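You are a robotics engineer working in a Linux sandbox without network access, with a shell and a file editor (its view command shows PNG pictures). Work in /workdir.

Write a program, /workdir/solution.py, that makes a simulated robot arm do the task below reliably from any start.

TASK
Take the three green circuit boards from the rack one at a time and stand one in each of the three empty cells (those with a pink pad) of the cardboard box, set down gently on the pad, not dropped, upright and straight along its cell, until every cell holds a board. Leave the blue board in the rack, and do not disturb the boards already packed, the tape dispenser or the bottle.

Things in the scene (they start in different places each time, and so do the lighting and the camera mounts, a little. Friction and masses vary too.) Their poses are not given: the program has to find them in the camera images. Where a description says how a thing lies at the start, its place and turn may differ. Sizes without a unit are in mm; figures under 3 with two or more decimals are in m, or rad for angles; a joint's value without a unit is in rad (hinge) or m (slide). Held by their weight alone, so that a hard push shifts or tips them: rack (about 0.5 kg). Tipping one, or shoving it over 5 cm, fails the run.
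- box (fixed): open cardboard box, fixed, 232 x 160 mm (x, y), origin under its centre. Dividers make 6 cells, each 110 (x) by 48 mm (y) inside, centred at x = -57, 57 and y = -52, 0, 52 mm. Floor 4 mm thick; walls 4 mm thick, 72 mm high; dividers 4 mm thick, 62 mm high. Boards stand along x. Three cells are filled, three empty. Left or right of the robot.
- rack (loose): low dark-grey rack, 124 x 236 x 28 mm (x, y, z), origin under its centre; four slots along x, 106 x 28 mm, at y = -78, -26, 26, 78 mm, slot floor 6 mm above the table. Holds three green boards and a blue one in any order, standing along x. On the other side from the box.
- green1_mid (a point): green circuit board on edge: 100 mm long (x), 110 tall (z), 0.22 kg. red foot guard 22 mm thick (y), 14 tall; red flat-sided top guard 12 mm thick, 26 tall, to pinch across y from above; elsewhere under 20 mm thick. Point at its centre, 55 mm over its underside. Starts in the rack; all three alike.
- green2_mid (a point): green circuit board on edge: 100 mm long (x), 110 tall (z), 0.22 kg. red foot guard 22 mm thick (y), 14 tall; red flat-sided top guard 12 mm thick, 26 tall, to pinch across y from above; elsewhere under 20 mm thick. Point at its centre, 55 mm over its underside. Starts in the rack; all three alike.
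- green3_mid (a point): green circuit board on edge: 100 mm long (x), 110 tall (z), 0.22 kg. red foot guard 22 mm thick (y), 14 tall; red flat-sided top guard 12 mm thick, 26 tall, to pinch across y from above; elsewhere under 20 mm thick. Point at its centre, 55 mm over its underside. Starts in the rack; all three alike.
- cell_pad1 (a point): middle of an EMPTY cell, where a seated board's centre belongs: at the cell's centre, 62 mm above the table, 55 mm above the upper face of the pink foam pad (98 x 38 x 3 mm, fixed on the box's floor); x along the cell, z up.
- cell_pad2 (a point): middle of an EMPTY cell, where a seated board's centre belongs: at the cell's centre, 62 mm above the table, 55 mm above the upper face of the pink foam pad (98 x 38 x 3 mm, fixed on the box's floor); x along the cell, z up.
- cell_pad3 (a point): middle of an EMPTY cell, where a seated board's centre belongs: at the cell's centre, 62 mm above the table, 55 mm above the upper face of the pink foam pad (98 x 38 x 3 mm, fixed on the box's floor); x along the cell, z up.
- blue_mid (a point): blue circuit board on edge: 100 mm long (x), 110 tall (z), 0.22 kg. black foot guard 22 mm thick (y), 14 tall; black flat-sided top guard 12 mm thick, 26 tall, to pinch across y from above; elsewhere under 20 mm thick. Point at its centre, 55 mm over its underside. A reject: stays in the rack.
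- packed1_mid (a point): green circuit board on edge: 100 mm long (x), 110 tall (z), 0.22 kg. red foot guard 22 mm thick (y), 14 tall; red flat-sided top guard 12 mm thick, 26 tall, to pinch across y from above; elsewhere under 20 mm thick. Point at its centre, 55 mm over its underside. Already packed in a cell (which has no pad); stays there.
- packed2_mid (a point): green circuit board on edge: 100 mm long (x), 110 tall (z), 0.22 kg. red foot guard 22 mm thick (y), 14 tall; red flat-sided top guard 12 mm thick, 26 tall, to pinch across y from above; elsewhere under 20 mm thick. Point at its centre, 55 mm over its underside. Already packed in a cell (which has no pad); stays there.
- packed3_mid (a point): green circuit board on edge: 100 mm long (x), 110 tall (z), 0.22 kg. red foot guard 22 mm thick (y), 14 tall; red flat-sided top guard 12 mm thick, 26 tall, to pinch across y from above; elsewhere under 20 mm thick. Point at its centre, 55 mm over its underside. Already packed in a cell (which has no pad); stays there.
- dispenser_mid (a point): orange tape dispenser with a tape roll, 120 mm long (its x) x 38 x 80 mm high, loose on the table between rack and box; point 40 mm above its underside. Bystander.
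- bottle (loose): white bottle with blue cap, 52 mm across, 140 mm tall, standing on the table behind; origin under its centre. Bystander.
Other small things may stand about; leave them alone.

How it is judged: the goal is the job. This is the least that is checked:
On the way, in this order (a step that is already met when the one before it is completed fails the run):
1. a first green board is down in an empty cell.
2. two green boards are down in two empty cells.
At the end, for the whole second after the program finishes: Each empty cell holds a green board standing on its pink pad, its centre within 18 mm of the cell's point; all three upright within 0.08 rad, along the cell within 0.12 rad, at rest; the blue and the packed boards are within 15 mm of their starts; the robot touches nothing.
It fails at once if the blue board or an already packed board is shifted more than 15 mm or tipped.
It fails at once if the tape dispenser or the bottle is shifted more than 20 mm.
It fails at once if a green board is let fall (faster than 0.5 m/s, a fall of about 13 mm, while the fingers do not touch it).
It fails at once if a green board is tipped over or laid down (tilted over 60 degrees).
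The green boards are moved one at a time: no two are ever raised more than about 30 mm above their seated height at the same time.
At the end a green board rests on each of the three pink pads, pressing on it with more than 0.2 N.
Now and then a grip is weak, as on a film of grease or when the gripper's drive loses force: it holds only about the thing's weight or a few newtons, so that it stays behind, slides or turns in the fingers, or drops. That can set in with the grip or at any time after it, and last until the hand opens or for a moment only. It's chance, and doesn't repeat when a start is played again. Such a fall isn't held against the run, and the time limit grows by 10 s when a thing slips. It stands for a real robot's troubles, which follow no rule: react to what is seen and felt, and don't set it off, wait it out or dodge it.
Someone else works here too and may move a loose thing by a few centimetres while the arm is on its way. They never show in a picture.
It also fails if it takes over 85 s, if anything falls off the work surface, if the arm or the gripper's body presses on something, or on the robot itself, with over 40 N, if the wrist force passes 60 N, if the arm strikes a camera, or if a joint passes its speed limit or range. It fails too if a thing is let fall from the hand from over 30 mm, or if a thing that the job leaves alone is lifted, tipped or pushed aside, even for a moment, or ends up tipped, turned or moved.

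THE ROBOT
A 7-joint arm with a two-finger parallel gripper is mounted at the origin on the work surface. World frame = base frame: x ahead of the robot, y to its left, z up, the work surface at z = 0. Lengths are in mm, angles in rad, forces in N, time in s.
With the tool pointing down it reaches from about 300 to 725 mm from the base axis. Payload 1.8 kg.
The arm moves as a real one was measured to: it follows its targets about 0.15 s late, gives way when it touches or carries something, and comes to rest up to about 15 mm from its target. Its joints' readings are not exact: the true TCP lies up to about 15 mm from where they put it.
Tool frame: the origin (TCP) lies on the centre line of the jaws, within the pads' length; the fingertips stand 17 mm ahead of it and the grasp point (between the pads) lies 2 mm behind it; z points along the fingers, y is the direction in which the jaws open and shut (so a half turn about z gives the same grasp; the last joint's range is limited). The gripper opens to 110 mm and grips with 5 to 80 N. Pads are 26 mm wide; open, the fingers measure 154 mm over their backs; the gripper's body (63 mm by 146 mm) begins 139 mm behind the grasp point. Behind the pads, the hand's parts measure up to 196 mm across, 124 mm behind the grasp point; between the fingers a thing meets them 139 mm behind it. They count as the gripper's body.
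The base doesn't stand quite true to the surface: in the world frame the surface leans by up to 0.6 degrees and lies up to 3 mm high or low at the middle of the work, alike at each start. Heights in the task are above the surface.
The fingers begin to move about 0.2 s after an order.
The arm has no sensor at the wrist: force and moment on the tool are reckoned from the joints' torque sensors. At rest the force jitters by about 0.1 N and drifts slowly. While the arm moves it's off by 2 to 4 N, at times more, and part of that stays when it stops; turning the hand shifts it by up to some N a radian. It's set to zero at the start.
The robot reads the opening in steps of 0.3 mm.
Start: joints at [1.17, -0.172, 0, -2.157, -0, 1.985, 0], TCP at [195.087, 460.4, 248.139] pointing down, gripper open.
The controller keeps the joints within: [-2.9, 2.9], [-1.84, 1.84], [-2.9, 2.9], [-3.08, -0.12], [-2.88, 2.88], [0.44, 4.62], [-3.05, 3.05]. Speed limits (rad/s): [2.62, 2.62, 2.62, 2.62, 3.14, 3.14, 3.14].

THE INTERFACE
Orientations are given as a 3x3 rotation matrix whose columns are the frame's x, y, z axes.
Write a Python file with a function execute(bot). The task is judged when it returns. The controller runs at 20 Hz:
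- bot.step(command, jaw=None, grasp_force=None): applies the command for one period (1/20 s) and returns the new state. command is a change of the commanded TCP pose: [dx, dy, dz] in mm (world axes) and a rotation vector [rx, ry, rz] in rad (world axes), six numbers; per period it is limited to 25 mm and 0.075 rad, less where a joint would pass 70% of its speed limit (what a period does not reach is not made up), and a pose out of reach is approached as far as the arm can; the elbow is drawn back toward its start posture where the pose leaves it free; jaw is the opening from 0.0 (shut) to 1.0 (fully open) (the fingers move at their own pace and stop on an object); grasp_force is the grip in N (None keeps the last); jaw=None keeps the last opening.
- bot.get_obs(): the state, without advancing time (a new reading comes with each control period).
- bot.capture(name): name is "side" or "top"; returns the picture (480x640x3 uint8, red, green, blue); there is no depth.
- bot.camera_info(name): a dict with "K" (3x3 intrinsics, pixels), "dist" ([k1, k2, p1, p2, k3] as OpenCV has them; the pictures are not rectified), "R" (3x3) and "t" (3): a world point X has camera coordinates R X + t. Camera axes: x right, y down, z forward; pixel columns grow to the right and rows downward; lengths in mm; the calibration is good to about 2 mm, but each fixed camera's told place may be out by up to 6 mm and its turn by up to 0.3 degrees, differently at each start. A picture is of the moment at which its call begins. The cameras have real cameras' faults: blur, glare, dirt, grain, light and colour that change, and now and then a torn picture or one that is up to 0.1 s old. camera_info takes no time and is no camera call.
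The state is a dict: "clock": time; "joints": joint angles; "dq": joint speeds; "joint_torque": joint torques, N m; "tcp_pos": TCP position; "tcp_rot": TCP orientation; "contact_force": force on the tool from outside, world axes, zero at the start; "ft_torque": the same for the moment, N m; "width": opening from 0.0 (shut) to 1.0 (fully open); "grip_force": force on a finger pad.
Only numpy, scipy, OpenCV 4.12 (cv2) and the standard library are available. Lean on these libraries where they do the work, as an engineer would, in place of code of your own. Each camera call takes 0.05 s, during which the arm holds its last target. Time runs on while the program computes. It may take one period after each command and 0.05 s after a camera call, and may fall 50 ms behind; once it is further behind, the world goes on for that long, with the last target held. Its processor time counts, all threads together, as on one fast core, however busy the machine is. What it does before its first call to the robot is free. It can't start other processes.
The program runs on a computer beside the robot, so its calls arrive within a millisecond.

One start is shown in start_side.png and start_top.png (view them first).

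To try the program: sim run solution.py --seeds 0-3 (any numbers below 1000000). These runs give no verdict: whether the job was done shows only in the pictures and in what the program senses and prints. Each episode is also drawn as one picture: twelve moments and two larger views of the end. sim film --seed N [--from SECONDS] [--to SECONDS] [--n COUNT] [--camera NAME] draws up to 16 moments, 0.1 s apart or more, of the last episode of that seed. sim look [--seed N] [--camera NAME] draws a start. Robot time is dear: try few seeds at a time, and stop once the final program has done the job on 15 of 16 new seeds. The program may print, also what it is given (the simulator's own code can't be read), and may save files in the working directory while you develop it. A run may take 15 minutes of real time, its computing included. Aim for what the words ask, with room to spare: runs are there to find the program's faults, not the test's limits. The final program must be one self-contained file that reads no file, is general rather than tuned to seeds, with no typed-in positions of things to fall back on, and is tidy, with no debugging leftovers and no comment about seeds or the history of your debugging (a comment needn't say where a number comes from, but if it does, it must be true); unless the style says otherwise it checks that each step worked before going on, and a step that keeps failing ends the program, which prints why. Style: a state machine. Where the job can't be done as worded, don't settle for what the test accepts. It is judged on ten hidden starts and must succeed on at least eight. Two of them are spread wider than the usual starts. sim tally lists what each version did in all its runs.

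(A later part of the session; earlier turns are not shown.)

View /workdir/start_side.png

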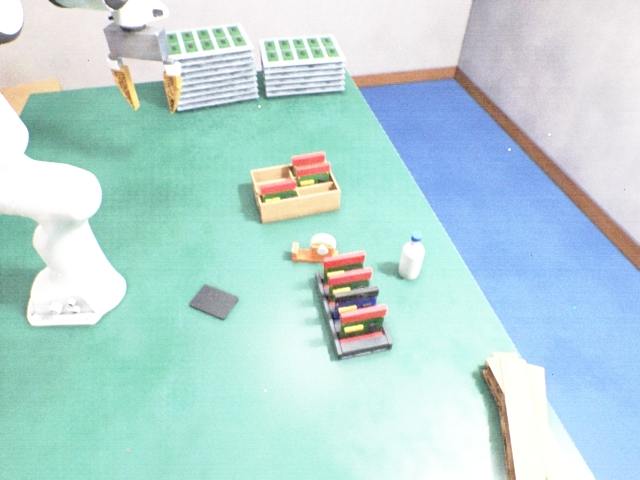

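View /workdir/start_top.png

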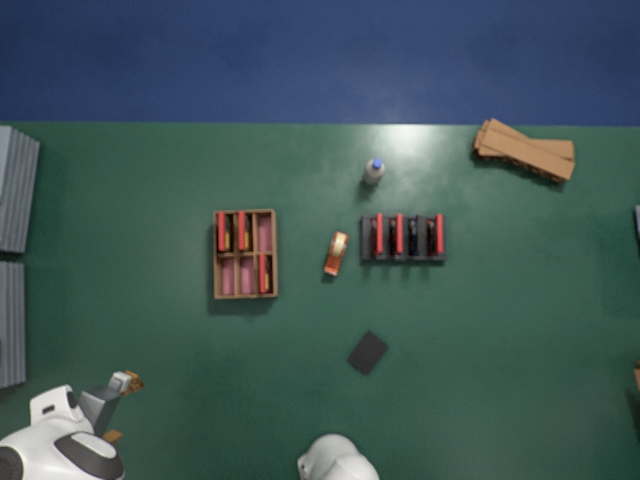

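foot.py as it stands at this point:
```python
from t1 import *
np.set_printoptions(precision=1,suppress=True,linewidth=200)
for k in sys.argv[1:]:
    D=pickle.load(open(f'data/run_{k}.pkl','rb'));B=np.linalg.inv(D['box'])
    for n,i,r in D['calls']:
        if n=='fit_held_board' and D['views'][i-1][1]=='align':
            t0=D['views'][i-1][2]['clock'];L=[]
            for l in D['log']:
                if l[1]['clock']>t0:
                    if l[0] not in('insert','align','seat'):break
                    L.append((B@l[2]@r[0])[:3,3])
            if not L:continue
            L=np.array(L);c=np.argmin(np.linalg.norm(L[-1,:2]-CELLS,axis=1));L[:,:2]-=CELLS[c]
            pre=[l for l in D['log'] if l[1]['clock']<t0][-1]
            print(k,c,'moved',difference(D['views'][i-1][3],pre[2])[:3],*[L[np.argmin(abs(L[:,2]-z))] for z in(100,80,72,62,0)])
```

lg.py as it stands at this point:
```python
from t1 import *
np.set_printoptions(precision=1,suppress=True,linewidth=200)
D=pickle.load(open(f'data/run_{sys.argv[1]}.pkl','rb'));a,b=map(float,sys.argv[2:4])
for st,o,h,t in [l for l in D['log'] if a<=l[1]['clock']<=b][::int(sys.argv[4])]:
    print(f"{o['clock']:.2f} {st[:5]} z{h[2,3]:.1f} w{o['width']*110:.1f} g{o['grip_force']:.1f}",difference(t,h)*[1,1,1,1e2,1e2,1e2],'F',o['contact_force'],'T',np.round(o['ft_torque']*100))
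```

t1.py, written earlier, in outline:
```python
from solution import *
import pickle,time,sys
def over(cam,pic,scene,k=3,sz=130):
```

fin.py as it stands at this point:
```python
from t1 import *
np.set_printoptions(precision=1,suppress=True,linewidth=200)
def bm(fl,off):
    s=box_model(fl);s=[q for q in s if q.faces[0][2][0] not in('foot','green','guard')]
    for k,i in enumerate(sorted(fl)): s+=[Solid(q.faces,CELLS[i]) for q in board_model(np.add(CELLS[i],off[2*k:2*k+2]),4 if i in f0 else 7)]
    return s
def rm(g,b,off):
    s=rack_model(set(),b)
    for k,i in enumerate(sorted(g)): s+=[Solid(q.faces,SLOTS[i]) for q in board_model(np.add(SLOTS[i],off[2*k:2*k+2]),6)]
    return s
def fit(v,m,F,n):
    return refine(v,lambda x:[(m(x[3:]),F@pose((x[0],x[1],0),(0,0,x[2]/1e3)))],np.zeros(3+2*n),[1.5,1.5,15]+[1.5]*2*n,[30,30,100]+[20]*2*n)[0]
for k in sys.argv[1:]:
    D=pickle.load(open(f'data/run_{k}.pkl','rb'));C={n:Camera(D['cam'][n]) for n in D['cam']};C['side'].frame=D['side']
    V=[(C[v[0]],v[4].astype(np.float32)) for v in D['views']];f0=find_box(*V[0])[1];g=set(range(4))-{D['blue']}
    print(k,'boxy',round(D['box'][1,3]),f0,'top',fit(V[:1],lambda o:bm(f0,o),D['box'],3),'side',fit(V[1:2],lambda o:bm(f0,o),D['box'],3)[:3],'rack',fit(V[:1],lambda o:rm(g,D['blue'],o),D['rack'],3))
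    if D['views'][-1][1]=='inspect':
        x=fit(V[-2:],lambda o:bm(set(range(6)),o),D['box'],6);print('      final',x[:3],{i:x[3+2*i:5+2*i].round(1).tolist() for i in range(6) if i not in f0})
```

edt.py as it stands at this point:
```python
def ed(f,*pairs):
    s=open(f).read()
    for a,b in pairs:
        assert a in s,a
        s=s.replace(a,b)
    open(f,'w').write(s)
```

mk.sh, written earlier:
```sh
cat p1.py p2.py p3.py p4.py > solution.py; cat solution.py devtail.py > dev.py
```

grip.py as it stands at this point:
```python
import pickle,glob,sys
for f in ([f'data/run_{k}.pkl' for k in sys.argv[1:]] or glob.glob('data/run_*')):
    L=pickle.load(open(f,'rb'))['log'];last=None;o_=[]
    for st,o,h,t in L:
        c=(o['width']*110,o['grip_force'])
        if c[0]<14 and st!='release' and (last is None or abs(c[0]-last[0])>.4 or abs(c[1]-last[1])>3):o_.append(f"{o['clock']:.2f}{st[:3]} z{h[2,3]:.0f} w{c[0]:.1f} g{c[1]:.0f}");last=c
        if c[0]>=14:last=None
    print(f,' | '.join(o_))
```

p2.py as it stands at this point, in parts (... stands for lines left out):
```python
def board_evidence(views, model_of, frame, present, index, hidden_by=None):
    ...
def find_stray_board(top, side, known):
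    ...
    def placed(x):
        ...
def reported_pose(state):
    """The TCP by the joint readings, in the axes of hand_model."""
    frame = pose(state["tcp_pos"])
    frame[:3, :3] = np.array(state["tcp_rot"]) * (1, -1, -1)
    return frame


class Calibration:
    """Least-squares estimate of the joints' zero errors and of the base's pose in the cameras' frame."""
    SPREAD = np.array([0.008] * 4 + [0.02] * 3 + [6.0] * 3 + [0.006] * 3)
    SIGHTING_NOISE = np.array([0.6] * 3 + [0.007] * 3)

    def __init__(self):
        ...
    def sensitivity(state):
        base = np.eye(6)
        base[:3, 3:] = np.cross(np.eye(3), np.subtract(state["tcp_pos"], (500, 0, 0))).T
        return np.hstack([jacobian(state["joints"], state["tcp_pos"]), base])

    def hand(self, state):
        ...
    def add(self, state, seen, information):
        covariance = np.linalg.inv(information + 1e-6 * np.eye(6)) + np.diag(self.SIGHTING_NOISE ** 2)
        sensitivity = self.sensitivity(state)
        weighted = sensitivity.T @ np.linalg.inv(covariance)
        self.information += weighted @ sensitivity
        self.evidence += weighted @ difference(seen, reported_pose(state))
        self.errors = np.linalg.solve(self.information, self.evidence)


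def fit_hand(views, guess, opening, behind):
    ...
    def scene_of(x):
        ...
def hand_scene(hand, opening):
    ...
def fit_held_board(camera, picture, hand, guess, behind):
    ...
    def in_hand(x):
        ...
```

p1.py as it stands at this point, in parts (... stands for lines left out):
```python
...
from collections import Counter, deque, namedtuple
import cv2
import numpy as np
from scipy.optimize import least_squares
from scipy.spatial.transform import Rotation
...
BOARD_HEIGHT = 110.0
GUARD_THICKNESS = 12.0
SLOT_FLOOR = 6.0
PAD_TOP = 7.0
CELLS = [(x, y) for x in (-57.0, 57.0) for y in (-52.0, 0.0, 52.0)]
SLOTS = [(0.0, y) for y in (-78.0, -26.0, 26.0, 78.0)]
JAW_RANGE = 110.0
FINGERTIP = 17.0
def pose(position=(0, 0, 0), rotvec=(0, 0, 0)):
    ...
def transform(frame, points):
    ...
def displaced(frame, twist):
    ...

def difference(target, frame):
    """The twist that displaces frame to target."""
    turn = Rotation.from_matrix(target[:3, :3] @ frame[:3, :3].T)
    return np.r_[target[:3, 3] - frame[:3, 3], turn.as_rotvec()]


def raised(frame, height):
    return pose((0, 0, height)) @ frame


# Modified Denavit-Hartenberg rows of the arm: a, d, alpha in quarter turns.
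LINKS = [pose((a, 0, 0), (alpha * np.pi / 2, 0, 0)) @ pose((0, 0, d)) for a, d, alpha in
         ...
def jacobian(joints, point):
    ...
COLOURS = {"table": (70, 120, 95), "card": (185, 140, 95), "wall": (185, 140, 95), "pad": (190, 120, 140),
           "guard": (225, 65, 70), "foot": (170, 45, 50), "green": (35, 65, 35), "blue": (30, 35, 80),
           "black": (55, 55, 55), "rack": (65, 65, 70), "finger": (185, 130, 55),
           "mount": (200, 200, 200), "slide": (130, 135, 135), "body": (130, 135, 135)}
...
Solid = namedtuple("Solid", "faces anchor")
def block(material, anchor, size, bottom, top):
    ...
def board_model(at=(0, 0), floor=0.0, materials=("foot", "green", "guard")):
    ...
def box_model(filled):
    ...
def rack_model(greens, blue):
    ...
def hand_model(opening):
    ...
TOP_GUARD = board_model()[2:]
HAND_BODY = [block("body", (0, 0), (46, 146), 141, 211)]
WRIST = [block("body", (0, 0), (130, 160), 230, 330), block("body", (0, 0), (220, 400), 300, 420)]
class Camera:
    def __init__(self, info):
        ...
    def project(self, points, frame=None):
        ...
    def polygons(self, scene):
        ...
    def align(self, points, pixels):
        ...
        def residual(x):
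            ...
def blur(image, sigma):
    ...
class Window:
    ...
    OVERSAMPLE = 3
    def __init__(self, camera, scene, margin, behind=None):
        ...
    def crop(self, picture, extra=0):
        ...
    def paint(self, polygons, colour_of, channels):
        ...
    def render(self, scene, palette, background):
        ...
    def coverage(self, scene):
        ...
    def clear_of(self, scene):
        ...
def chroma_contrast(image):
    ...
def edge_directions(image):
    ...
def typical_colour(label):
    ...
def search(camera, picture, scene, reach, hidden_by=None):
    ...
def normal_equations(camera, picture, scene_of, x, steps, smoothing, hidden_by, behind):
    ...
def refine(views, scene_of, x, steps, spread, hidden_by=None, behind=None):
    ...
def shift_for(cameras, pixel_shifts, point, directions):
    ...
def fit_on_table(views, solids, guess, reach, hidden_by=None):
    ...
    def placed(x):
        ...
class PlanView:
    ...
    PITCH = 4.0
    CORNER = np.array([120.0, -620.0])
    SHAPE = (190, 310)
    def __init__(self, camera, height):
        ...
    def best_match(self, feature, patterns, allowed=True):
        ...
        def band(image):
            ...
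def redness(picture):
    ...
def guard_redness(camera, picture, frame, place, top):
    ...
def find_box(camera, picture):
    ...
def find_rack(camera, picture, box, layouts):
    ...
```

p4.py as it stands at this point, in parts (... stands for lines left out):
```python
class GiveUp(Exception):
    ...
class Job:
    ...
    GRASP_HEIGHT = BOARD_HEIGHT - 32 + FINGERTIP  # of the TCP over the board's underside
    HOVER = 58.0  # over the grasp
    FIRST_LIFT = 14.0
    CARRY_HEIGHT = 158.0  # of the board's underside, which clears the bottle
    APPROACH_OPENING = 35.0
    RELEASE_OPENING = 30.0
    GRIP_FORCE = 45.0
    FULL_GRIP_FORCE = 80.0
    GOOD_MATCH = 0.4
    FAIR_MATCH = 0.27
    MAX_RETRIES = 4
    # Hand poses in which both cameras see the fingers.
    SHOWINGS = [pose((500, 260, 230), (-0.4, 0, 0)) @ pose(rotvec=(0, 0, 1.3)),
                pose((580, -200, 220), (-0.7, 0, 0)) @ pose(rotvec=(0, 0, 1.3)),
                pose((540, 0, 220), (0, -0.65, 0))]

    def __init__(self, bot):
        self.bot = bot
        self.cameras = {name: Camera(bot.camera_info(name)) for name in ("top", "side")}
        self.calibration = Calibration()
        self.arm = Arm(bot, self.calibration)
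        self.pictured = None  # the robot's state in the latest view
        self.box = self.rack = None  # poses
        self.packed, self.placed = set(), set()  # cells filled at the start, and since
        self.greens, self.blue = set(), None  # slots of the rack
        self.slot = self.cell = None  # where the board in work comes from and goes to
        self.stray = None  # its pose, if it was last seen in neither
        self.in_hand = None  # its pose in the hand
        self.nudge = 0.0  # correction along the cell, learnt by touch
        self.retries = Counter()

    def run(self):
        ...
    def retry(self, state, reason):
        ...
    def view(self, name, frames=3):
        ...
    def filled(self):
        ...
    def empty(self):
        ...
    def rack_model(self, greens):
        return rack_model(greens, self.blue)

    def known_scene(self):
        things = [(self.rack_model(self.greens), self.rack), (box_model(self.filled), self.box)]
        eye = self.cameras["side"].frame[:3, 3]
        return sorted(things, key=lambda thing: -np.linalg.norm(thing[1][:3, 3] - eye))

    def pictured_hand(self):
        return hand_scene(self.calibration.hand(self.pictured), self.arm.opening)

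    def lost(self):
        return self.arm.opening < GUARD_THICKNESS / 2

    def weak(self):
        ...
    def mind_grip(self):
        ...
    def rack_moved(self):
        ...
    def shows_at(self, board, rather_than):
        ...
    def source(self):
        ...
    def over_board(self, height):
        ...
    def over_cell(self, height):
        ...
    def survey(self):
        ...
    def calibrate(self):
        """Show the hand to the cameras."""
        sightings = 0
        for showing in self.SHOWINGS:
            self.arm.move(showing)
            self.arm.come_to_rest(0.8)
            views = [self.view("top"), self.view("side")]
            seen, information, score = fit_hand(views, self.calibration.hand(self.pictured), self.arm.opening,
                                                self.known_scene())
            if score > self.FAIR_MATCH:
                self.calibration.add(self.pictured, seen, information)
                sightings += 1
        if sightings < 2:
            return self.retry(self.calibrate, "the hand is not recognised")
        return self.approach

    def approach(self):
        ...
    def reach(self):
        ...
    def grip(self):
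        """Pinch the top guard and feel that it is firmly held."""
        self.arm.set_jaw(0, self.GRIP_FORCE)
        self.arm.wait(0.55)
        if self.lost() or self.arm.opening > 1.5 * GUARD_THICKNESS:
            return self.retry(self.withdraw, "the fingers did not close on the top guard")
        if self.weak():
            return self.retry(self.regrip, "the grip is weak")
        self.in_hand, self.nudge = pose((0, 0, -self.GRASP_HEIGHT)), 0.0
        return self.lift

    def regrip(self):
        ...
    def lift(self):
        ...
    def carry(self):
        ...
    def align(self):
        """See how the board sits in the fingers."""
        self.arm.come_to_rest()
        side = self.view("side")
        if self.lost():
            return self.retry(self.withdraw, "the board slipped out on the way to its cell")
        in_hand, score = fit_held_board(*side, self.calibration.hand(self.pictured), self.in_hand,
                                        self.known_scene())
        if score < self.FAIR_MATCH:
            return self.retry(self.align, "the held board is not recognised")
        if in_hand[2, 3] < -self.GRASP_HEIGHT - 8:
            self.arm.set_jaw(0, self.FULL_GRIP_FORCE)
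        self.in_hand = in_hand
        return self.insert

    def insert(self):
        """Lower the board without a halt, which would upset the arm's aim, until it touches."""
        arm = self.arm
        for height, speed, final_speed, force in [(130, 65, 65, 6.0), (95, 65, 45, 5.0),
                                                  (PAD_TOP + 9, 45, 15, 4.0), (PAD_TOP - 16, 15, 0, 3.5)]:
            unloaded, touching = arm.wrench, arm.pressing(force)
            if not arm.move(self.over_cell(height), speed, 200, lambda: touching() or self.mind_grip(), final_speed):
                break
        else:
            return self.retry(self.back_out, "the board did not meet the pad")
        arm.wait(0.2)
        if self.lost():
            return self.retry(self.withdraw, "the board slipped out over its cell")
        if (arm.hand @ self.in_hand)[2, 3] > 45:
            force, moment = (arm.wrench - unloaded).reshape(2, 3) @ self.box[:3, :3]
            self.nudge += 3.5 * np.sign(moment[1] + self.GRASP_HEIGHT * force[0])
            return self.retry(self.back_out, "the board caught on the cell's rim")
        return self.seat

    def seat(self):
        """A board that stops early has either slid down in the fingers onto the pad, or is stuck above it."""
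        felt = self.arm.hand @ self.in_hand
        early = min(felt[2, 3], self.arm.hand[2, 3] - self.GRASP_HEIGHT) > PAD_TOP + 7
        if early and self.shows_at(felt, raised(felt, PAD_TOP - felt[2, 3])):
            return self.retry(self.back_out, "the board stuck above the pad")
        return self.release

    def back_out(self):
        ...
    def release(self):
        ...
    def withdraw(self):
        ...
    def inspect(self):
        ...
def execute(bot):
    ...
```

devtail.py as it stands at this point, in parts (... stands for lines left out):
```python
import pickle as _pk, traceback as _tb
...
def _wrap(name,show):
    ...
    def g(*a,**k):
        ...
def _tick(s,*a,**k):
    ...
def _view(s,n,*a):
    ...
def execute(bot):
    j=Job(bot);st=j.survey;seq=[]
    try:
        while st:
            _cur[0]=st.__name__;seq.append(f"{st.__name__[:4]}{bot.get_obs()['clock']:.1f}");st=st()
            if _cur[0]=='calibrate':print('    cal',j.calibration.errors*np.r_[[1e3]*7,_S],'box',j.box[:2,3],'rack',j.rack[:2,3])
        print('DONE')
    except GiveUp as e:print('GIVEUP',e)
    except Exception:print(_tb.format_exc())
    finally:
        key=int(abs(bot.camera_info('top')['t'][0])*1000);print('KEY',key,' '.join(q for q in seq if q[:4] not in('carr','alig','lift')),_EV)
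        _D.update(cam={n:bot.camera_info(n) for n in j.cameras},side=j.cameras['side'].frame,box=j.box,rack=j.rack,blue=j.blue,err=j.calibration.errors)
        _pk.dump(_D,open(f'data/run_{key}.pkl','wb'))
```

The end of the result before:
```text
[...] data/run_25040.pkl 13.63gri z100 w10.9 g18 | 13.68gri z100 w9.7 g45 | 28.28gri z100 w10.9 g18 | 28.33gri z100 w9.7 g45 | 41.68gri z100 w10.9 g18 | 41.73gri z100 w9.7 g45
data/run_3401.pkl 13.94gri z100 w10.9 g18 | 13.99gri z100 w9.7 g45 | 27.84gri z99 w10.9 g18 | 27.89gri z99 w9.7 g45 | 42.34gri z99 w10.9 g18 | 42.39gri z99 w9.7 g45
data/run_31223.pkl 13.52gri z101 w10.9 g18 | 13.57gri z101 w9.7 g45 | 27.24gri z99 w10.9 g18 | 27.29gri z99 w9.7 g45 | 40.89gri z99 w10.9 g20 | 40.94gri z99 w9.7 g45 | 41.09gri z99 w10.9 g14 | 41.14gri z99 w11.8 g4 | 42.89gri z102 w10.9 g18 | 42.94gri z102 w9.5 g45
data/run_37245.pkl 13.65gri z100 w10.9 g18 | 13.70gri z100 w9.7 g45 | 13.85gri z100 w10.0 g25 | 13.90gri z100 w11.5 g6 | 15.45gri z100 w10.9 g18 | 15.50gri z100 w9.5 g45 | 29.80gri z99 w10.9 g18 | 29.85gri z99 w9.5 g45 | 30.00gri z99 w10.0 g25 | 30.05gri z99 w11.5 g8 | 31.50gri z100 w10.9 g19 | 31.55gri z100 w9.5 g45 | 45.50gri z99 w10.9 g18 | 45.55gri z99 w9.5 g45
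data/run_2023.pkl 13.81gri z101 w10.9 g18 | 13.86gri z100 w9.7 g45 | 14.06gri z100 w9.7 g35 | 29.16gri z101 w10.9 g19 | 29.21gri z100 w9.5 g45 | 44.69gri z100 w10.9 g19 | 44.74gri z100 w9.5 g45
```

```bash
cd /workdir; export OPENBLAS_NUM_THREADS=1; python3 foot.py 31223; python3 lg.py 31223 49.4 50.1 2;python3 lg.py 31223 52.7 53.4 2; python3 lg.py 31223 55.8 56.5 2; cat > dbg.py <<'E'
from t1 import *
np.set_printoptions(precision=1,suppress=True,linewidth=200)
D=pickle.load(open(f'data/run_{sys.argv[1]}.pkl','rb'));C={n:Camera(D['cam'][n]) for n in D['cam']};print('align',difference(D['side'],C['side'].frame)*[1,1,1,1e3,1e3,1e3]);C['side'].frame=D['side']
V=[(C[v[0]],v[4].astype(np.float32)) for v in D['views']];f0=find_box(*V[0])[1];out=[]
for v in V[:2]: out+=[over(*v,[(box_model(f0),D['box'])],3,150),over(*v,[(rack_model(set(range(4))-{D['blue']},D['blue']),D['rack'])],3,150)]
for n,i,r in D['calls']:
    if n=='fit_hand': out+=[over(*v,[(hand_model(110),r[0]),(HAND_BODY,r[0])],3,150) for v in V[i-2:i]]
    if n=='fit_held_board': out+=[over(*V[i-1],[(board_model(),D['views'][i-1][3]@r[0])],5,90)]
sheet(out[:16],4)
E
python3 dbg.py 31223; grep -A6 "seed 105" out.txt | grep fit_hand
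```

View /workdir/a.png

```text
31223 2 moved [-0.1 -0.   0. ] [ -0.7   1.2 100.4] [ 0.5  0.3 79. ] [ 0.2  0.4 72.2] [-0.   0.4 60.9] [ 0.8 -0.  15.1]
31223 5 moved [-0.1 -0.2 -0. ] [ -0.3   0.2 100.1] [ 0.   0.2 81. ] [-0.2  0.  72.1] [-0.2  0.  62.9] [ 0.7 -0.2 17.8]
31223 3 moved [ 0.1  0.3 -0.2] [ 0.6  1.5 98.5] [ 1.   1.2 83. ] [ 1.   1.2 83. ] [ 1.   1.2 83. ] [ 1.   1.2 83. ]
31223 3 moved [-0.  0. -0.] [ 3.   0.  99.1] [ 3.3 -0.  85.7] [ 3.3 -0.  85.7] [ 3.3 -0.  85.7] [ 3.3 -0.  85.7]
31223 3 moved [-0.1  0.  -0. ] [  6.7   0.  100.1] [ 6.6  0.  86.7] [ 6.6  0.  86.7] [ 6.6  0.  86.7] [ 6.6  0.  86.7]
31223 3 moved [-0.1  0.  -0. ] [ 10.1  -0.1 100.2] [ 9.9 -0.  87.7] [ 9.9 -0.  87.7] [ 9.9 -0.  87.7] [ 9.9 -0.  87.7]
31223 3 moved [-0.1  0.  -0. ] [ 13.6  -0.1 100.1] [13.3 -0.  88.4] [13.3 -0.  88.4] [13.3 -0.  88.4] [13.3 -0.  88.4]
49.44 inser z182.4 w9.5 g45.0 [-0.4 -1.1 -0.5 -0.6  0.3 -0. ] F [ 2.7 -2.2 -2.8] T [ 34.  48. -16.]
49.54 inser z177.2 w9.5 g45.0 [-0.6 -1.3  0.2 -0.6  0.4 -0.1] F [ 2.9 -1.8 -2.7] T [29. 48. -6.]
49.64 inser z173.0 w9.5 g45.0 [-0.8 -1.4 -0.  -0.7  0.5 -0.1] F [ 2.6 -1.5 -2.2] T [24. 41. -4.]
49.74 inser z170.1 w9.5 g45.0 [-0.5 -1.3 -1.7 -0.7  0.5 -0.1] F [-0.  -1.   4.3] T [49. 79. -7.]
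49.84 inser z170.1 w9.5 g45.0 [-0.7 -0.8 -6.2 -0.6  0.6 -0.1] F [-0.2 -0.9  5.9] T [64. 99. -4.]
49.94 inser z170.0 w9.5 g45.0 [-0.5 -0.7 -6.  -0.6  0.5 -0.2] F [-0.6 -0.9  6.8] T [ 66. 104.  -8.]
50.04 back_ z169.9 w9.5 g45.0 [-0.5 -0.6 -6.  -0.6  0.5 -0.3] F [-0.8 -1.   7.5] T [ 67. 107.  -9.]
52.74 inser z183.6 w9.5 g45.0 [ 0.5  0.  -0.8 -0.  -0.   0.1] F [ 3.  -1.  -0.5] T [ 3. 11.  9.]
52.84 inser z177.7 w9.5 g45.0 [ 0.5 -0.1  0.2 -0.  -0.   0.1] F [ 3.7 -0.6 -0.9] T [-2. 22. 25.]
52.94 inser z172.9 w9.5 g45.0 [ 0.3 -0.1  0.5 -0.   0.   0.1] F [ 3.6 -0.9 -1. ] T [ 4. 25. 19.]
53.04 inser z170.3 w9.5 g45.0 [ 0.4 -0.1 -1.4 -0.   0.1  0.1] F [ 1.4 -0.1  5.4] T [41. 65. 17.]
53.14 inser z170.3 w9.5 g45.0 [ 0.2  0.1 -5.9 -0.   0.2  0.2] F [ 1.  -0.3  7.2] T [38. 96. 21.]
53.24 inser z170.2 w9.5 g45.0 [ 0.3  0.1 -5.8 -0.1  0.2  0.2] F [ 1.  -0.3  7.4] T [48. 97. 21.]
53.34 back_ z170.2 w9.5 g45.0 [ 0.3  0.1 -5.8 -0.1  0.2  0.2] F [ 0.9 -0.3  7.4] T [41. 95. 21.]
55.84 inser z190.5 w9.5 g45.0 [-0.   0.1 -0.6 -0.  -0.2  0.1] F [ 1.9 -0.5 -0.1] T [ -9. -11.  10.]
55.94 inser z184.1 w9.5 g45.0 [ 0.2 -0.  -0.6  0.  -0.2  0.1] F [ 2.4 -0.5 -0.5] T [-4.  1. 14.]
56.04 inser z178.0 w9.5 g45.0 [ 0.3 -0.1  0.4  0.  -0.1  0.1] F [ 2.2 -0.9 -1.1] T [5. 8. 5.]
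56.14 inser z173.1 w9.5 g45.0 [ 0.2 -0.2  0.8  0.1 -0.1  0.1] F [ 2.2 -0.8 -1.2] T [ 7. 10.  6.]
56.24 inser z170.6 w9.5 g45.0 [ 0.3 -0.1 -1.2  0.1 -0.1  0.1] F [ 0.5 -0.1  5.5] T [46. 51.  9.]
56.34 inser z170.7 w9.5 g45.0 [ 0.1  0.1 -3.5  0.1  0.   0.1] F [ 0.1 -0.1  6.4] T [48. 73.  7.]
56.44 inser z170.7 w9.5 g45.0 [ 0.1  0.1 -3.5  0.1  0.1  0.1] F [ 0.1 -0.1  6.4] T [46. 74.  6.]
align [ 5.  18.9 -2.3 -2.  -3.2 -3.1]
        fit_hand 0.68 [ 2.9 17.8 -8.2 20.5 16.5  6.1]
        fit_hand 0.53 [ -3.7  -0.7   4.3 -17.2  26.2   2.7]
        fit_hand 0.44 [ 1.1 -2.7  1.   5.  -6.7 -0.5]
```

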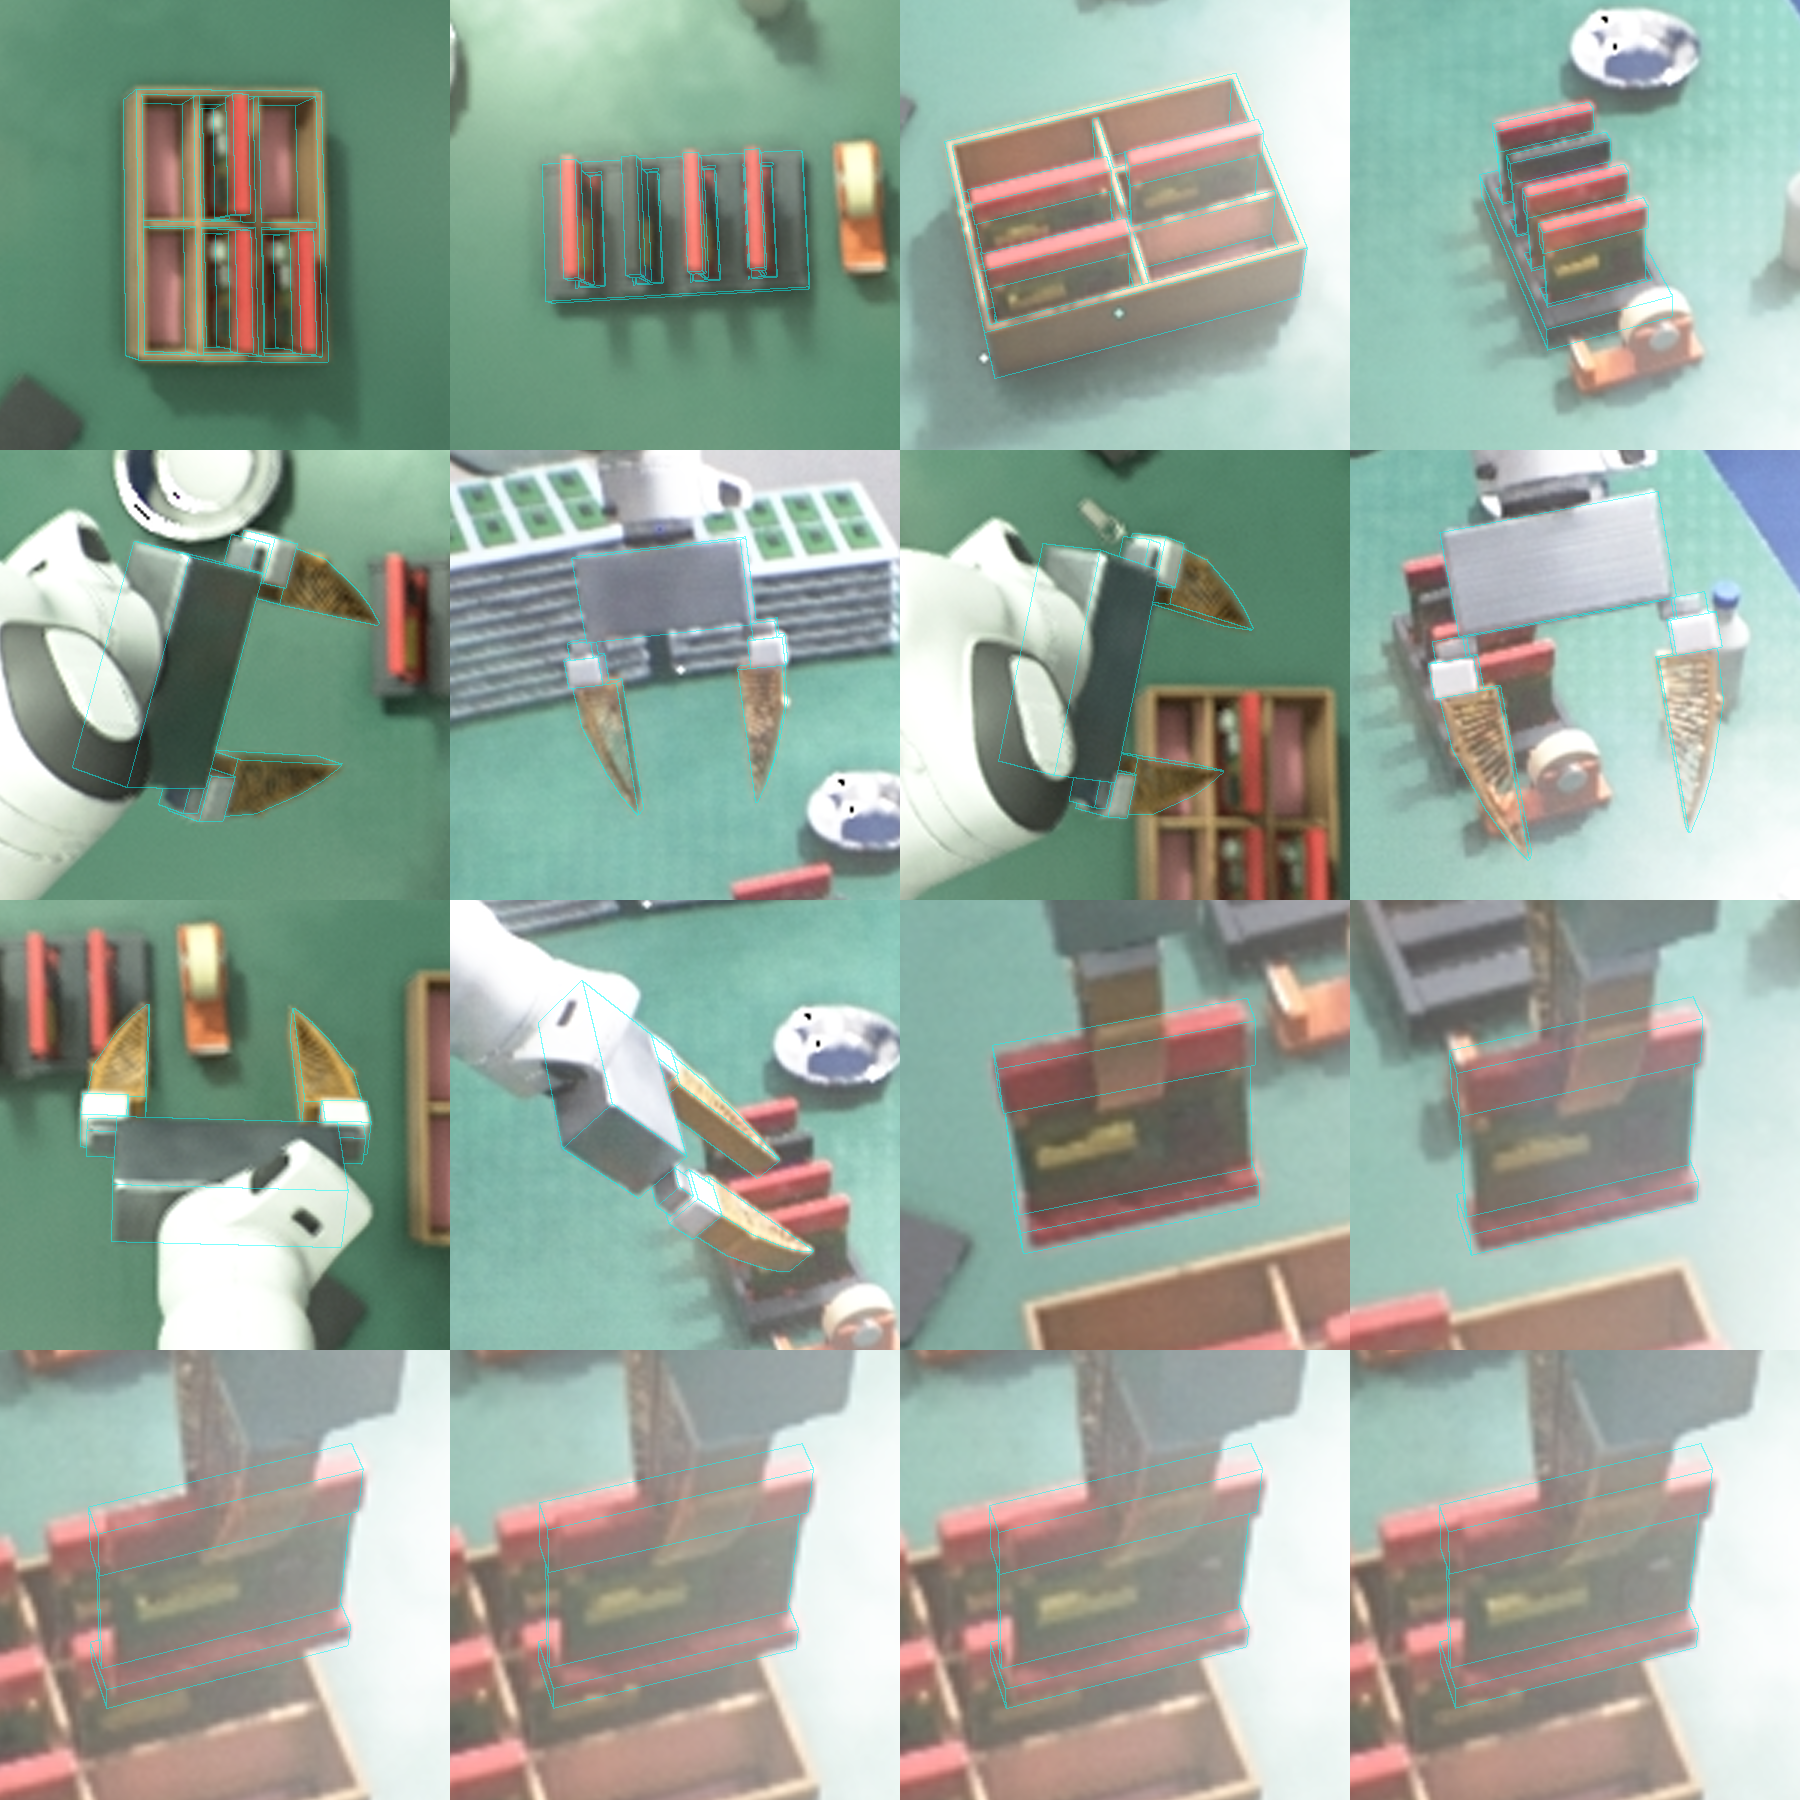

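```bash
cd /workdir; export OPENBLAS_NUM_THREADS=1; cat > wr.py <<'E'
from t1 import *
np.set_printoptions(precision=2,suppress=True,linewidth=200)
for k,a,b in[(31223,49.55,49.95),(31223,52.85,53.25),(31223,56.05,56.45),(33863,62.72,63.05),(33863,66.47,66.8),(19376,47.1,47.42)]:
    L=[l[1] for l in pickle.load(open(f'data/run_{k}.pkl','rb'))['log']];t=np.array([o['clock'] for o in L])
    def m(x,key):i=np.argmin(abs(t-x));return np.mean([o[key] for o in L[i-1:i+2]],0)
    d=lambda key:m(b,key)-m(a,key);W=np.r_[d('contact_force'),d('ft_torque')]
    J=jacobian(m(b,'joints'),m(b,'tcp_pos'));J[:3]/=1e3
    print(k,W,'from torques at TCP',-np.linalg.pinv(J.T)@d('joint_torque'),d('joint_torque'))
E
python3 wr.py
cat > ev2.py <<'E'
import sys;K=sys.argv[1:];sys.argv=sys.argv[:1]
from fin import *
import fin,solution as s
from multiprocessing import Pool
def one(k):
    D=pickle.load(open(f'data/run_{k}.pkl','rb'));C={n:Camera(D['cam'][n]) for n in D['cam']};C['side'].frame=D['side']
    V=[(C[v[0]],v[4].astype(np.float32)) for v in D['views']];fin.f0=f0=find_box(*V[0])[1];L=D['log']
    x=fit(V[-2:],lambda o:bm(set(range(6)),o),D['box'],6)
    rel=[L[i][1] for i in range(1,len(L)) if L[i][0]=='release'!=L[i-1][0]];gr=[L[i][1] for i in range(1,len(L)) if L[i][0]=='lift'!=L[i-1][0]]
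    known=[(box_model(f0),D['box']),(rack_model(set(range(4))-{D['blue']},D['blue']),D['rack'])];S={}
    for name in('base','conv','fingers'):
        cal=Calibration();S[name]=[]
        for i in(2,4,6):
            o=D['views'][i+1][2];h,inf,_=s.fit_hand(V[i:i+2],cal.hand(o),110,known)
            if name!='base':
                fm=hand_model(110);g=h;y=np.zeros(6)
                sc=(lambda y:[(fm,displaced(g,y)),(HAND_BODY,displaced(g,y))]) if name=='conv' else lambda y:[(fm,displaced(g,y))]
                for _ in range(10):
                    T=[normal_equations(*v,sc,y,[1.2]*3+[.012]*3,.7,[(WRIST,g)]+([(HAND_BODY,g)] if name!='conv' else []),known) for v in V[i:i+2]]
                    inf=T[0][0]+T[1][0];y+=1.4*np.linalg.solve(inf,T[0][1]+T[1][1])
                h=displaced(g,y)
            cal.add(o,h,inf);S[name].append((o,h,inf))
    return k,D['box'],x,rel,gr,S
pickle.dump(Pool(4).map(one,K),open('data/EV.pkl','wb'))
E
python3 ev2.py 3650 13416 15251 30318 10895 32537 5647 25143 18024 25040 3401 37245 2023
cat > ev3.py <<'E'
from t1 import *
np.set_printoptions(precision=1,suppress=True,linewidth=220);S6=np.array([1,1,1,1e3,1e3,1e3])
R=pickle.load(open('data/EV.pkl','rb'))
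for n in('base','conv','fingers'):
    A=np.array([[difference(h,reported_pose(o))[3:]*1e3 for o,h,_ in r[5][n]] for r in R]);print(n,A.mean(0).ravel(),A.std(0).ravel())
def run(n,lever,pn,rn,sp,k=1):
    E=[];Q=[];Calibration.SPREAD=np.array(sp)
    for _,box,x,rel,gr,S in R:
        cal=Calibration()
        for o,h,inf in S[n]:
            T=np.eye(6);T[:3,3:]=np.cross(np.eye(3),-lever*h[:3,2]).T
            W=np.linalg.inv(k*np.linalg.inv(inf)+T@np.diag([pn**2]*3+[rn**2]*3)@T.T);H=cal.sensitivity(o)
            cal.information+=H.T@W@H;cal.evidence+=H.T@W@difference(h,reported_pose(o))
        cal.errors=np.linalg.solve(cal.information,cal.evidence);Q.append(cal.errors[:7]*1e3)
        for o,g in zip(rel,gr):
            p=(np.linalg.inv(box)@cal.hand(o))[:3,3];c=np.argmin(np.linalg.norm(p[:2]-CELLS,axis=1))
            E.append([CELLS[c][1]+x[1]+x[2]/1e3*CELLS[c][0]+x[4+2*c]-p[1],p[2]-cal.hand(g)[2,3]-1])
    E=np.array(E);print(n,lever,pn,rn,sp[0],sp[4],sp[5],k,'rms',np.sqrt((E**2).mean(0)),'y',E[:,0].reshape(-1,3).mean(1),np.mean(Q,0))
for n in('base','conv','fingers'):
  for sp in([.008]*4+[.02]*3+[6]*3+[.006]*3,[.005]*4+[.04]*3+[6]*3+[.008]*3):
    for lever,rn in((0,.007),(100,.007),(100,.015)):run(n,lever,.6,rn,sp)
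E
python3 ev3.py
```

```text
31223 [-3.5   1.01  9.44  0.37  0.54 -0.01] from torques at TCP [ 1.04 -1.91  7.89  1.02  0.67 -0.13] [ 0.69  4.18  0.99 -3.33 -0.27 -0.17 -0.08]
31223 [-2.56  0.53  8.24  0.45  0.77 -0.01] from torques at TCP [ 1.52 -1.69  7.26  0.85  1.05 -0.11] [ 0.49  3.61  0.59 -2.97 -0.03  0.01 -0.08]
31223 [-2.2   0.83  7.53  0.39  0.64  0.04] from torques at TCP [ 2.1  -1.4   5.69  0.5   1.27 -0.03] [ 0.09  2.67  0.23 -2.38  0.24  0.04  0.  ]
33863 [ 0.92 -0.67  6.41 -0.05  0.37 -0.08] from torques at TCP [ 2.02 -0.28  5.9  -0.18  0.93 -0.11] [ 0.49  2.86  0.44 -2.68  0.14 -0.23 -0.08]
33863 [ 0.43  1.06  7.21 -0.02  0.33  0.06] from torques at TCP [ 2.37  1.41  6.69 -0.29  1.09  0.01] [-0.59  3.27 -0.61 -3.14 -0.09 -0.33  0.05]
19376 [ 1.79 -1.06  6.33 -0.14 -0.44  0.01] from torques at TCP [ 5.37 -2.84  3.25  0.71  1.02 -0.01] [ 0.03  1.56 -0.03 -3.17 -0.09 -1.06  0.02]
base [ 5.8 28.9 10.8 -0.2 19.3  0.9  1.7  3.6  4.1] [12.6  8.9  4.1 14.6  6.5  5.6  3.2  6.5  3.5]
conv [ 8.  31.2 12.1 -6.7 20.6  0.6  3.4  3.9  4.3] [12.9  8.5  3.7 14.6  7.5  7.2  3.7  6.9  3.5]
fingers [21.  28.9 15.2 29.8 15.1  6.6  0.1  3.6  1.8] [14.4  7.5  8.  15.6  6.   5.2  3.3  8.5  5.1]
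base 0 0.6 0.007 0.008 0.02 0.02 1 rms [2.2 1.9] y [ 1.9 -0.3  0.9  0.4  1.9  2.6  3.3  1.9  4.5  0.9  0.8  0.4  2.4] [  0.1   7.    1.7   2.6  24.3   0.6 -18.4]
base 100 0.6 0.007 0.008 0.02 0.02 1 rms [1.8 1.9] y [ 1.9 -0.5  0.3  0.7  1.7  1.4  2.3  1.3  3.8  1.   1.1  0.7  2.3] [  0.2   7.6   1.9   0.6  25.7   3.4 -18.3]
base 100 0.6 0.015 0.008 0.02 0.02 1 rms [1.8 1.7] y [ 1.9 -0.8  0.6  0.6  2.4 -0.6  2.1  0.9  3.9  1.2  0.8  0.9  2.1] [ -0.2   5.4   2.1  -0.8  27.1   5.3 -17.5]
base 0 0.6 0.007 0.005 0.04 0.04 1 rms [2.3 2.5] y [ 1.8 -0.2  1.   0.6  2.6  2.3  3.4  2.2  4.6  1.   0.9  0.6  2.7] [  0.3   3.1   0.2   1.   25.6   0.9 -20.1]
base 100 0.6 0.007 0.005 0.04 0.04 1 rms [2.  2.4] y [ 1.7 -0.5  0.5  0.7  2.4  1.2  2.4  1.4  4.1  1.2  1.2  0.8  2.7] [  0.3   3.7   0.5  -0.4  27.2   3.4 -20.3]
base 100 0.6 0.015 0.005 0.04 0.04 1 rms [1.9 2.1] y [ 1.7 -0.9  0.6  0.6  3.  -0.7  2.1  0.9  4.   1.3  1.   0.9  2.5] [  0.1   2.4   0.6  -1.5  28.9   5.2 -21.5]
conv 0 0.6 0.007 0.008 0.02 0.02 1 rms [2.6 2.1] y [ 1.5 -0.6  0.7  0.   4.9  3.2  4.4  1.6  4.4  1.6  0.6  0.3  2.5] [  0.7   7.7   0.6   4.6  23.7  -0.4 -18.8]
conv 100 0.6 0.007 0.008 0.02 0.02 1 rms [2.1 1.9] y [ 1.5 -0.7  0.   0.5  3.8  1.8  2.9  1.2  3.8  1.4  0.8  0.6  2.2] [  0.4   8.    1.4   1.3  25.5   3.3 -18.8]
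conv 100 0.6 0.015 0.008 0.02 0.02 1 rms [2.  1.7] y [ 1.5 -1.1  0.2  0.6  3.7  0.1  2.6  0.8  4.   1.3  0.8  0.8  1.9] [ -0.2   5.8   1.8  -0.3  27.    5.3 -18.2]
conv 0 0.6 0.007 0.005 0.04 0.04 1 rms [2.8 2.8] y [ 1.4 -0.5  0.8  0.3  5.4  2.9  4.4  2.1  4.5  1.8  0.7  0.5  2.8] [  0.4   3.2  -0.4   2.4  25.    0.1 -20.3]
conv 100 0.6 0.007 0.005 0.04 0.04 1 rms [2.3 2.5] y [ 1.3 -0.7  0.2  0.5  4.5  1.6  3.1  1.4  4.   1.5  0.9  0.7  2.7] [  0.3   3.8   0.2   0.1  27.    3.3 -20.6]
conv 100 0.6 0.015 0.005 0.04 0.04 1 rms [2.1 2.2] y [ 1.3 -1.2  0.3  0.5  4.3 -0.1  2.6  0.9  4.1  1.5  0.8  0.8  2.4] [  0.1   2.6   0.5  -1.1  28.8   5.2 -22.2]
fingers 0 0.6 0.007 0.008 0.02 0.02 1 rms [1.9 1.9] y [ 0.6 -1.5  2.2 -0.1  0.4  1.3  1.   0.1  5.1  0.7  1.1 -1.5  1.9] [ -0.5   3.1   2.5  -2.2  29.5   5.2 -22.7]
fingers 100 0.6 0.007 0.008 0.02 0.02 1 rms [2.  2.1] y [ 0.7 -1.1  2.5  0.4  0.7  1.8  0.5  0.6  5.2  0.8  1.6 -0.6  2.1] [ -0.4   3.2   2.1  -1.9  29.4   4.9 -22.9]
fingers 100 0.6 0.015 0.008 0.02 0.02 1 rms [2.2 2. ] y [ 0.9 -0.9  3.4  0.5  1.5  1.8  0.4  0.6  5.6  0.9  1.8 -0.1  2.1] [ -0.3   3.5   2.1  -1.3  28.2   5.4 -19.7]
fingers 0 0.6 0.007 0.005 0.04 0.04 1 rms [2.  2.2] y [ 0.4 -1.5  2.5 -0.2  1.   1.3  0.9  0.2  5.2  0.8  1.3 -1.6  2.3] [  0.1   1.5   0.7  -2.2  30.9   5.  -25.2]
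fingers 100 0.6 0.007 0.005 0.04 0.04 1 rms [2.1 2.5] y [ 0.4 -1.1  2.9  0.2  1.2  1.7  0.4  0.6  5.4  0.8  1.8 -0.8  2.4] [ -0.    1.4   0.5  -2.   31.    4.7 -25.5]
fingers 100 0.6 0.015 0.005 0.04 0.04 1 rms [2.3 2.5] y [ 0.6 -0.9  3.6  0.4  1.8  1.6  0.2  0.6  5.7  1.   2.  -0.2  2.5] [  0.    1.5   0.6  -1.7  30.    5.3 -24.2]
```

```bash
cd /workdir; python3 - <<'E'
from edt import ed
ed('p2.py',("[0.6] * 3 + [0.007] * 3)\n","[0.6] * 3 + [0.012] * 3)\n    SIGHTING_CENTRE = 100.0  # behind the TCP; an error in a seen turn is about this point\n"),
('''        covariance = np.linalg.inv(information + 1e-6 * np.eye(6)) + np.diag(self.SIGHTING_NOISE ** 2)
''','''        noise = lever(-self.SIGHTING_CENTRE * seen[:3, 2]) * self.SIGHTING_NOISE
        covariance = np.linalg.inv(information + 1e-6 * np.eye(6)) + noise @ noise.T
'''),
('''        base = np.eye(6)
        base[:3, 3:] = np.cross(np.eye(3), np.subtract(state["tcp_pos"], (500, 0, 0))).T
''','''        base = lever(np.subtract(state["tcp_pos"], (500, 0, 0)))
'''),("[0.008] * 4 + [0.02] * 3","[0.008] * 4 + [0.025] * 3"))
ed('p1.py',("def raised(",'''def lever(offset):
    """The matrix that carries a twist over to a point at this offset."""
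    result = np.eye(6)
    result[:3, 3:] = np.cross(np.eye(3), offset).T
    return result


def raised('''))
s=open('p4.py').read()
a=s.index("    # Hand poses in which");b=s.index("\n    def __init__(self, bot)")
open('p4.py','w').write(s[:a]+s[b:])
ed('p4.py',("in self.SHOWINGS:","in self.showings():"),("sightings < 2","sightings < 3"),
("    def pictured_hand(",'''    def showings(self):
        """Hand poses in which both cameras see the fingers: leaning sideways, then outward over box and rack."""
        sideways = [pose(place, (lean, 0, 0)) @ pose(rotvec=(0, 0, 1.3))
                    for place, lean in (((500, 260, 230), -0.4), ((580, -220, 220), -0.72))]
        return sideways + [pose((560, np.clip(thing[1, 3], -280, 280), 210), (0, -0.7, 0))
                           for thing in (self.box, self.rack)]

    def pictured_hand('''),
("""        self.nudge = 0.0  # correction along the cell, learnt by touch
""","""        self.gripped_at = None  # height of the TCP over its underside when the fingers closed
        self.nudge = 0.0  # correction along the cell, learnt by touching the rim
        self.across = 0.0  # error of the hand's place across the cells, learnt by touching the pads
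"""),
("""        self.in_hand, self.nudge = pose((0, 0, -self.GRASP_HEIGHT)), 0.0
""","""        self.gripped_at = (np.linalg.inv(self.source) @ self.arm.hand)[2, 3]
        self.in_hand, self.nudge = pose((0, self.across, -self.gripped_at)), 0.0
"""),
("in_hand[2, 3] < -self.GRASP_HEIGHT - 8","in_hand[2, 3] < -self.gripped_at - 8"),
("""            force, moment = (arm.wrench - unloaded).reshape(2, 3) @ self.box[:3, :3]
            self.nudge += 3.5 * np.sign(moment[1] + self.GRASP_HEIGHT * force[0])
""","""            self.nudge -= self.NUDGE * self.caught_end(arm.wrench - unloaded)
            if abs(self.nudge) > 2.5 * self.NUDGE:
                self.nudge = -np.copysign(self.NUDGE, self.nudge)
"""),
("    GOOD_MATCH =","    NUDGE = 3.5\n    GOOD_MATCH ="),
("    # States\n",'''    def caught_end(self, wrench):
        """Which end of the board (+1 or -1) is on the rim: the moment tells, and walls are higher than dividers."""
        force, moment = wrench.reshape(2, 3) @ self.box[:3, :3]
        wrist_over_foot = 380.0
        by_moment = -(moment[1] + wrist_over_foot * force[0]) / (50 * max(force[2], 1.0))
        on_wall = (self.arm.hand[2, 3] - self.gripped_at - 66) / 4
        return np.sign(np.clip(by_moment, -1, 1) + np.clip(on_wall, -1.2, 1.2) * np.sign(CELLS[self.cell][0]))

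    # States
'''),
("""        early = min(felt[2, 3], self.arm.hand[2, 3] - self.GRASP_HEIGHT) > PAD_TOP + 7
        if early and self.shows_at(felt, raised(felt, PAD_TOP - felt[2, 3])):
            return self.retry(self.back_out, "the board stuck above the pad")
""","""        seen_gap, gripped_gap = felt[2, 3] - PAD_TOP, self.arm.hand[2, 3] - self.gripped_at - PAD_TOP
        if min(seen_gap, gripped_gap) > 8 and self.shows_at(felt, raised(felt, -seen_gap)):
            return self.retry(self.back_out, "the board stuck above the pad")
        if abs(gripped_gap) < 6:
            # The board has not slid, so the gap is an error along the side camera's line of sight.
            sight = (felt[:3, 3] - self.cameras["side"].frame[:3, 3]) @ self.box[:3, :3]
            self.across = np.clip(self.across - 0.8 * seen_gap * sight[1] / sight[2], -7, 7)
"""))
ed('devtail.py',("print('DONE')","print('DONE',round(j.across,1))"))
E
cat > batch.sh <<'E'
sim run ${2:-dev.py} --seeds $1 > out.txt; cat out.txt >> all.txt; grep -v -e "fit_hand 0.[4-9]" -e drawn -e "fit_on_table 0.[5678]" -e printed out.txt | sed -E 's/ (surv|cali|appr|reac|grip|inse|seat|rele)[0-9.]+//g; s/peaks.*: \{/{/';  K=$(awk '/KEY/{print $2}' out.txt); export OPENBLAS_NUM_THREADS=1; python3 fin.py $K | grep final
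E
sh mk.sh; sh batch.sh 105-105; sh batch.sh 108-113
```

```text
seed 105: ran (58.94 s, 2.84 s of it while the program computed)
  {'wrist_N': 4.12, 'joint_speed': 0.57}
        cal [  2.8   2.6  -0.7  -5.3  25.2   4.4 -17.7   7.8   7.9   1.4  -9.2   0.3  -2.3] box [ 489.4 -257.8] rack [578.  176.8]
        fit_held_board 0.79 [-2.5  2.6 34.3]
        fit_held_board 0.70 [-2.8 -1.9 -1.4]
        fit_held_board 0.55 [  0.3  -2.2 -24.4]
    DONE 2.9
    KEY 31223 insp55.5 [19, 15, -10, -13, 12, -11, 7, 4, 3, 10, 8, 8]
1 run
      final [ 0.8  0.2 -1.1] {2: [1.8, 1.6], 3: [-0.5, -0.7], 5: [0.2, 0.2]}
seed 108: ran (57.04 s, 2.79 s of it while the program computed)
  {'wrist_N': 5.0, 'joint_speed': 0.57}
        fit_hand 0.36 [ -0.8  -3.5   2.3 -18.7   5.3  -3.9]
        cal [ -2.8   1.1   4.1  -0.1  24.4   4.5 -18.4  -0.4  -1.9  -3.7  -3.5  -0.   -0.6] box [ 606.6 -198.8] rack [518.1  60.8]
        fit_held_board 0.65 [-3.6  0.3  2. ]
        fit_held_board 0.68 [ -1.1   0.6 -27.7]
        fit_held_board 0.61 [-2.  -2.6 -6.6]
    DONE 1.1
    KEY 6832 insp53.3 [18, 13, -11, -15, -13, 14, 5, 7, 5, 9, 11, 11]
seed 109: ran (58.87 s, 2.57 s of it while the program computed)
  {'wrist_N': 3.9, 'joint_speed': 0.52}
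        cal [ -2.8   7.    5.    6.8  20.5  -6.4 -14.3  -3.9  -8.1  -2.5  -3.9  -0.6   2.5] box [516.5  93.4] rack [ 565.6 -241.7]
        fit_held_board 0.81 [-2.2  0.3 -4.6]
        fit_held_board 0.75 [-1.4  0.5 -8.3]
        fit_held_board 0.73 [-1.1  0.3 -7.8]
    DONE 0.9
    KEY 18836 insp55.2 [22, 12, -15, 17, -10, -16, 8, 7, 9, 9, 12, 8]
seed 110: ran (62.93 s, 2.93 s of it while the program computed)
  {'wrist_N': 4.44, 'joint_speed': 0.69}
        cal [ -2.5  12.8   2.   -0.   24.5   0.1 -19.8 -12.3  -0.1   2.6  -8.4  -0.4  -1.4] box [466.2 280.9] rack [ 601.4 -241.9]
        fit_held_board 0.69 [3.4 4.8 9.4]
        fit_held_board 0.69 [ 5.  11.6 -2.9]
        fit_held_board 0.70 [ 1.   1.  -3.5]
    DONE -1.3
    KEY 34355 insp59.5 [-18, 20, 18, -10, -19, 23, 14, 13, 13, 14, 15, 11]
seed 111: ran (60.56 s, 2.71 s of it while the program computed)
  {'wrist_N': 5.12, 'joint_speed': 0.58}
        cal [ -4.5   6.    3.6  -2.4  22.4   3.8 -19.2  -0.6  -5.5   1.7  -4.1   2.3   0.2] box [ 433.4 -210. ] rack [490.6 233.5]
        fit_held_board 0.78 [-2.7  1.5 -3.5]
        fit_held_board 0.76 [-1.8 -0.3 -2.6]
        fit_held_board 0.71 [-0.2  0.4 -7.6]
    DONE 1.3
    KEY 14615 insp57.1 [15, -11, 16, 16, -10, -11, 7, 8, 6, 11, 11, 8]
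seed 112: ran (59.98 s, 2.58 s of it while the program computed)
  {'wrist_N': 3.95, 'joint_speed': 0.51}
        fit_hand 0.37 [  0.6  -3.1   0.8   0.  -18.5  -9.9]
        cal [  4.9  -1.5  -1.4  -2.4  23.8   6.8 -18.4  -0.5   5.4  -1.7  -0.9  -0.4   0.1] box [485.9 -98.2] rack [594.8 245.8]
        fit_held_board 0.79 [ 0.8  4.6 -2. ]
        fit_held_board 0.68 [-2.8  2.5 14.9]
        fit_held_board 0.68 [-0.1  3.4 -6.6]
    DONE 2.4
    KEY 12262 insp56.8 [-13, 17, -17, 15, -13, 16, 7, 10, 9, 10, 10, 12]
seed 113: ran (62.08 s, 2.48 s of it while the program computed)
  {'wrist_N': 4.42, 'joint_speed': 0.54}
        cal [  0.4   1.4   1.3  -1.4  26.8   0.4 -22.5   4.9   1.5  -0.4  -7.7   0.1  -0.5] box [ 432.1 -288.7] rack [471.2 282.1]
        fit_held_board 0.81 [-1.  -0.6  3.5]
        fit_held_board 0.80 [ 0.1 -0.6  9.6]
        fit_held_board 0.75 [  2.3  -1.9 -10.3]
    DONE 1.4
    KEY 40152 insp59.1 [15, -10, -12, 15, 13, -10, 6, 5, 6, 12, 9, 8]
6 run
      final [ 0.3  0.1 -4.9] {2: [0.9, 0.8], 3: [1.1, 0.5], 4: [0.3, 1.2]}
      final [-0.6  0.4  2.5] {2: [1.4, 0.7], 4: [2.2, -1.2], 5: [1.6, 0.5]}
      final [0.1 1.  1.7] {0: [1.1, -1.2], 3: [0.5, -0.8], 4: [-2.4, -1.7]}
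      final [-0.2  0.1 -0.8] {1: [1.6, -0.6], 4: [0.4, -0.1], 5: [0.9, 0.5]}
      final [-0.   0.3 -4. ] {0: [1.0, -2.9], 2: [0.2, -0.0], 4: [2.1, -0.9]}
      final [-0.1  0.2  5.2] {1: [-0.6, 0.6], 2: [1.3, 1.6], 5: [-0.4, 1.4]}
```

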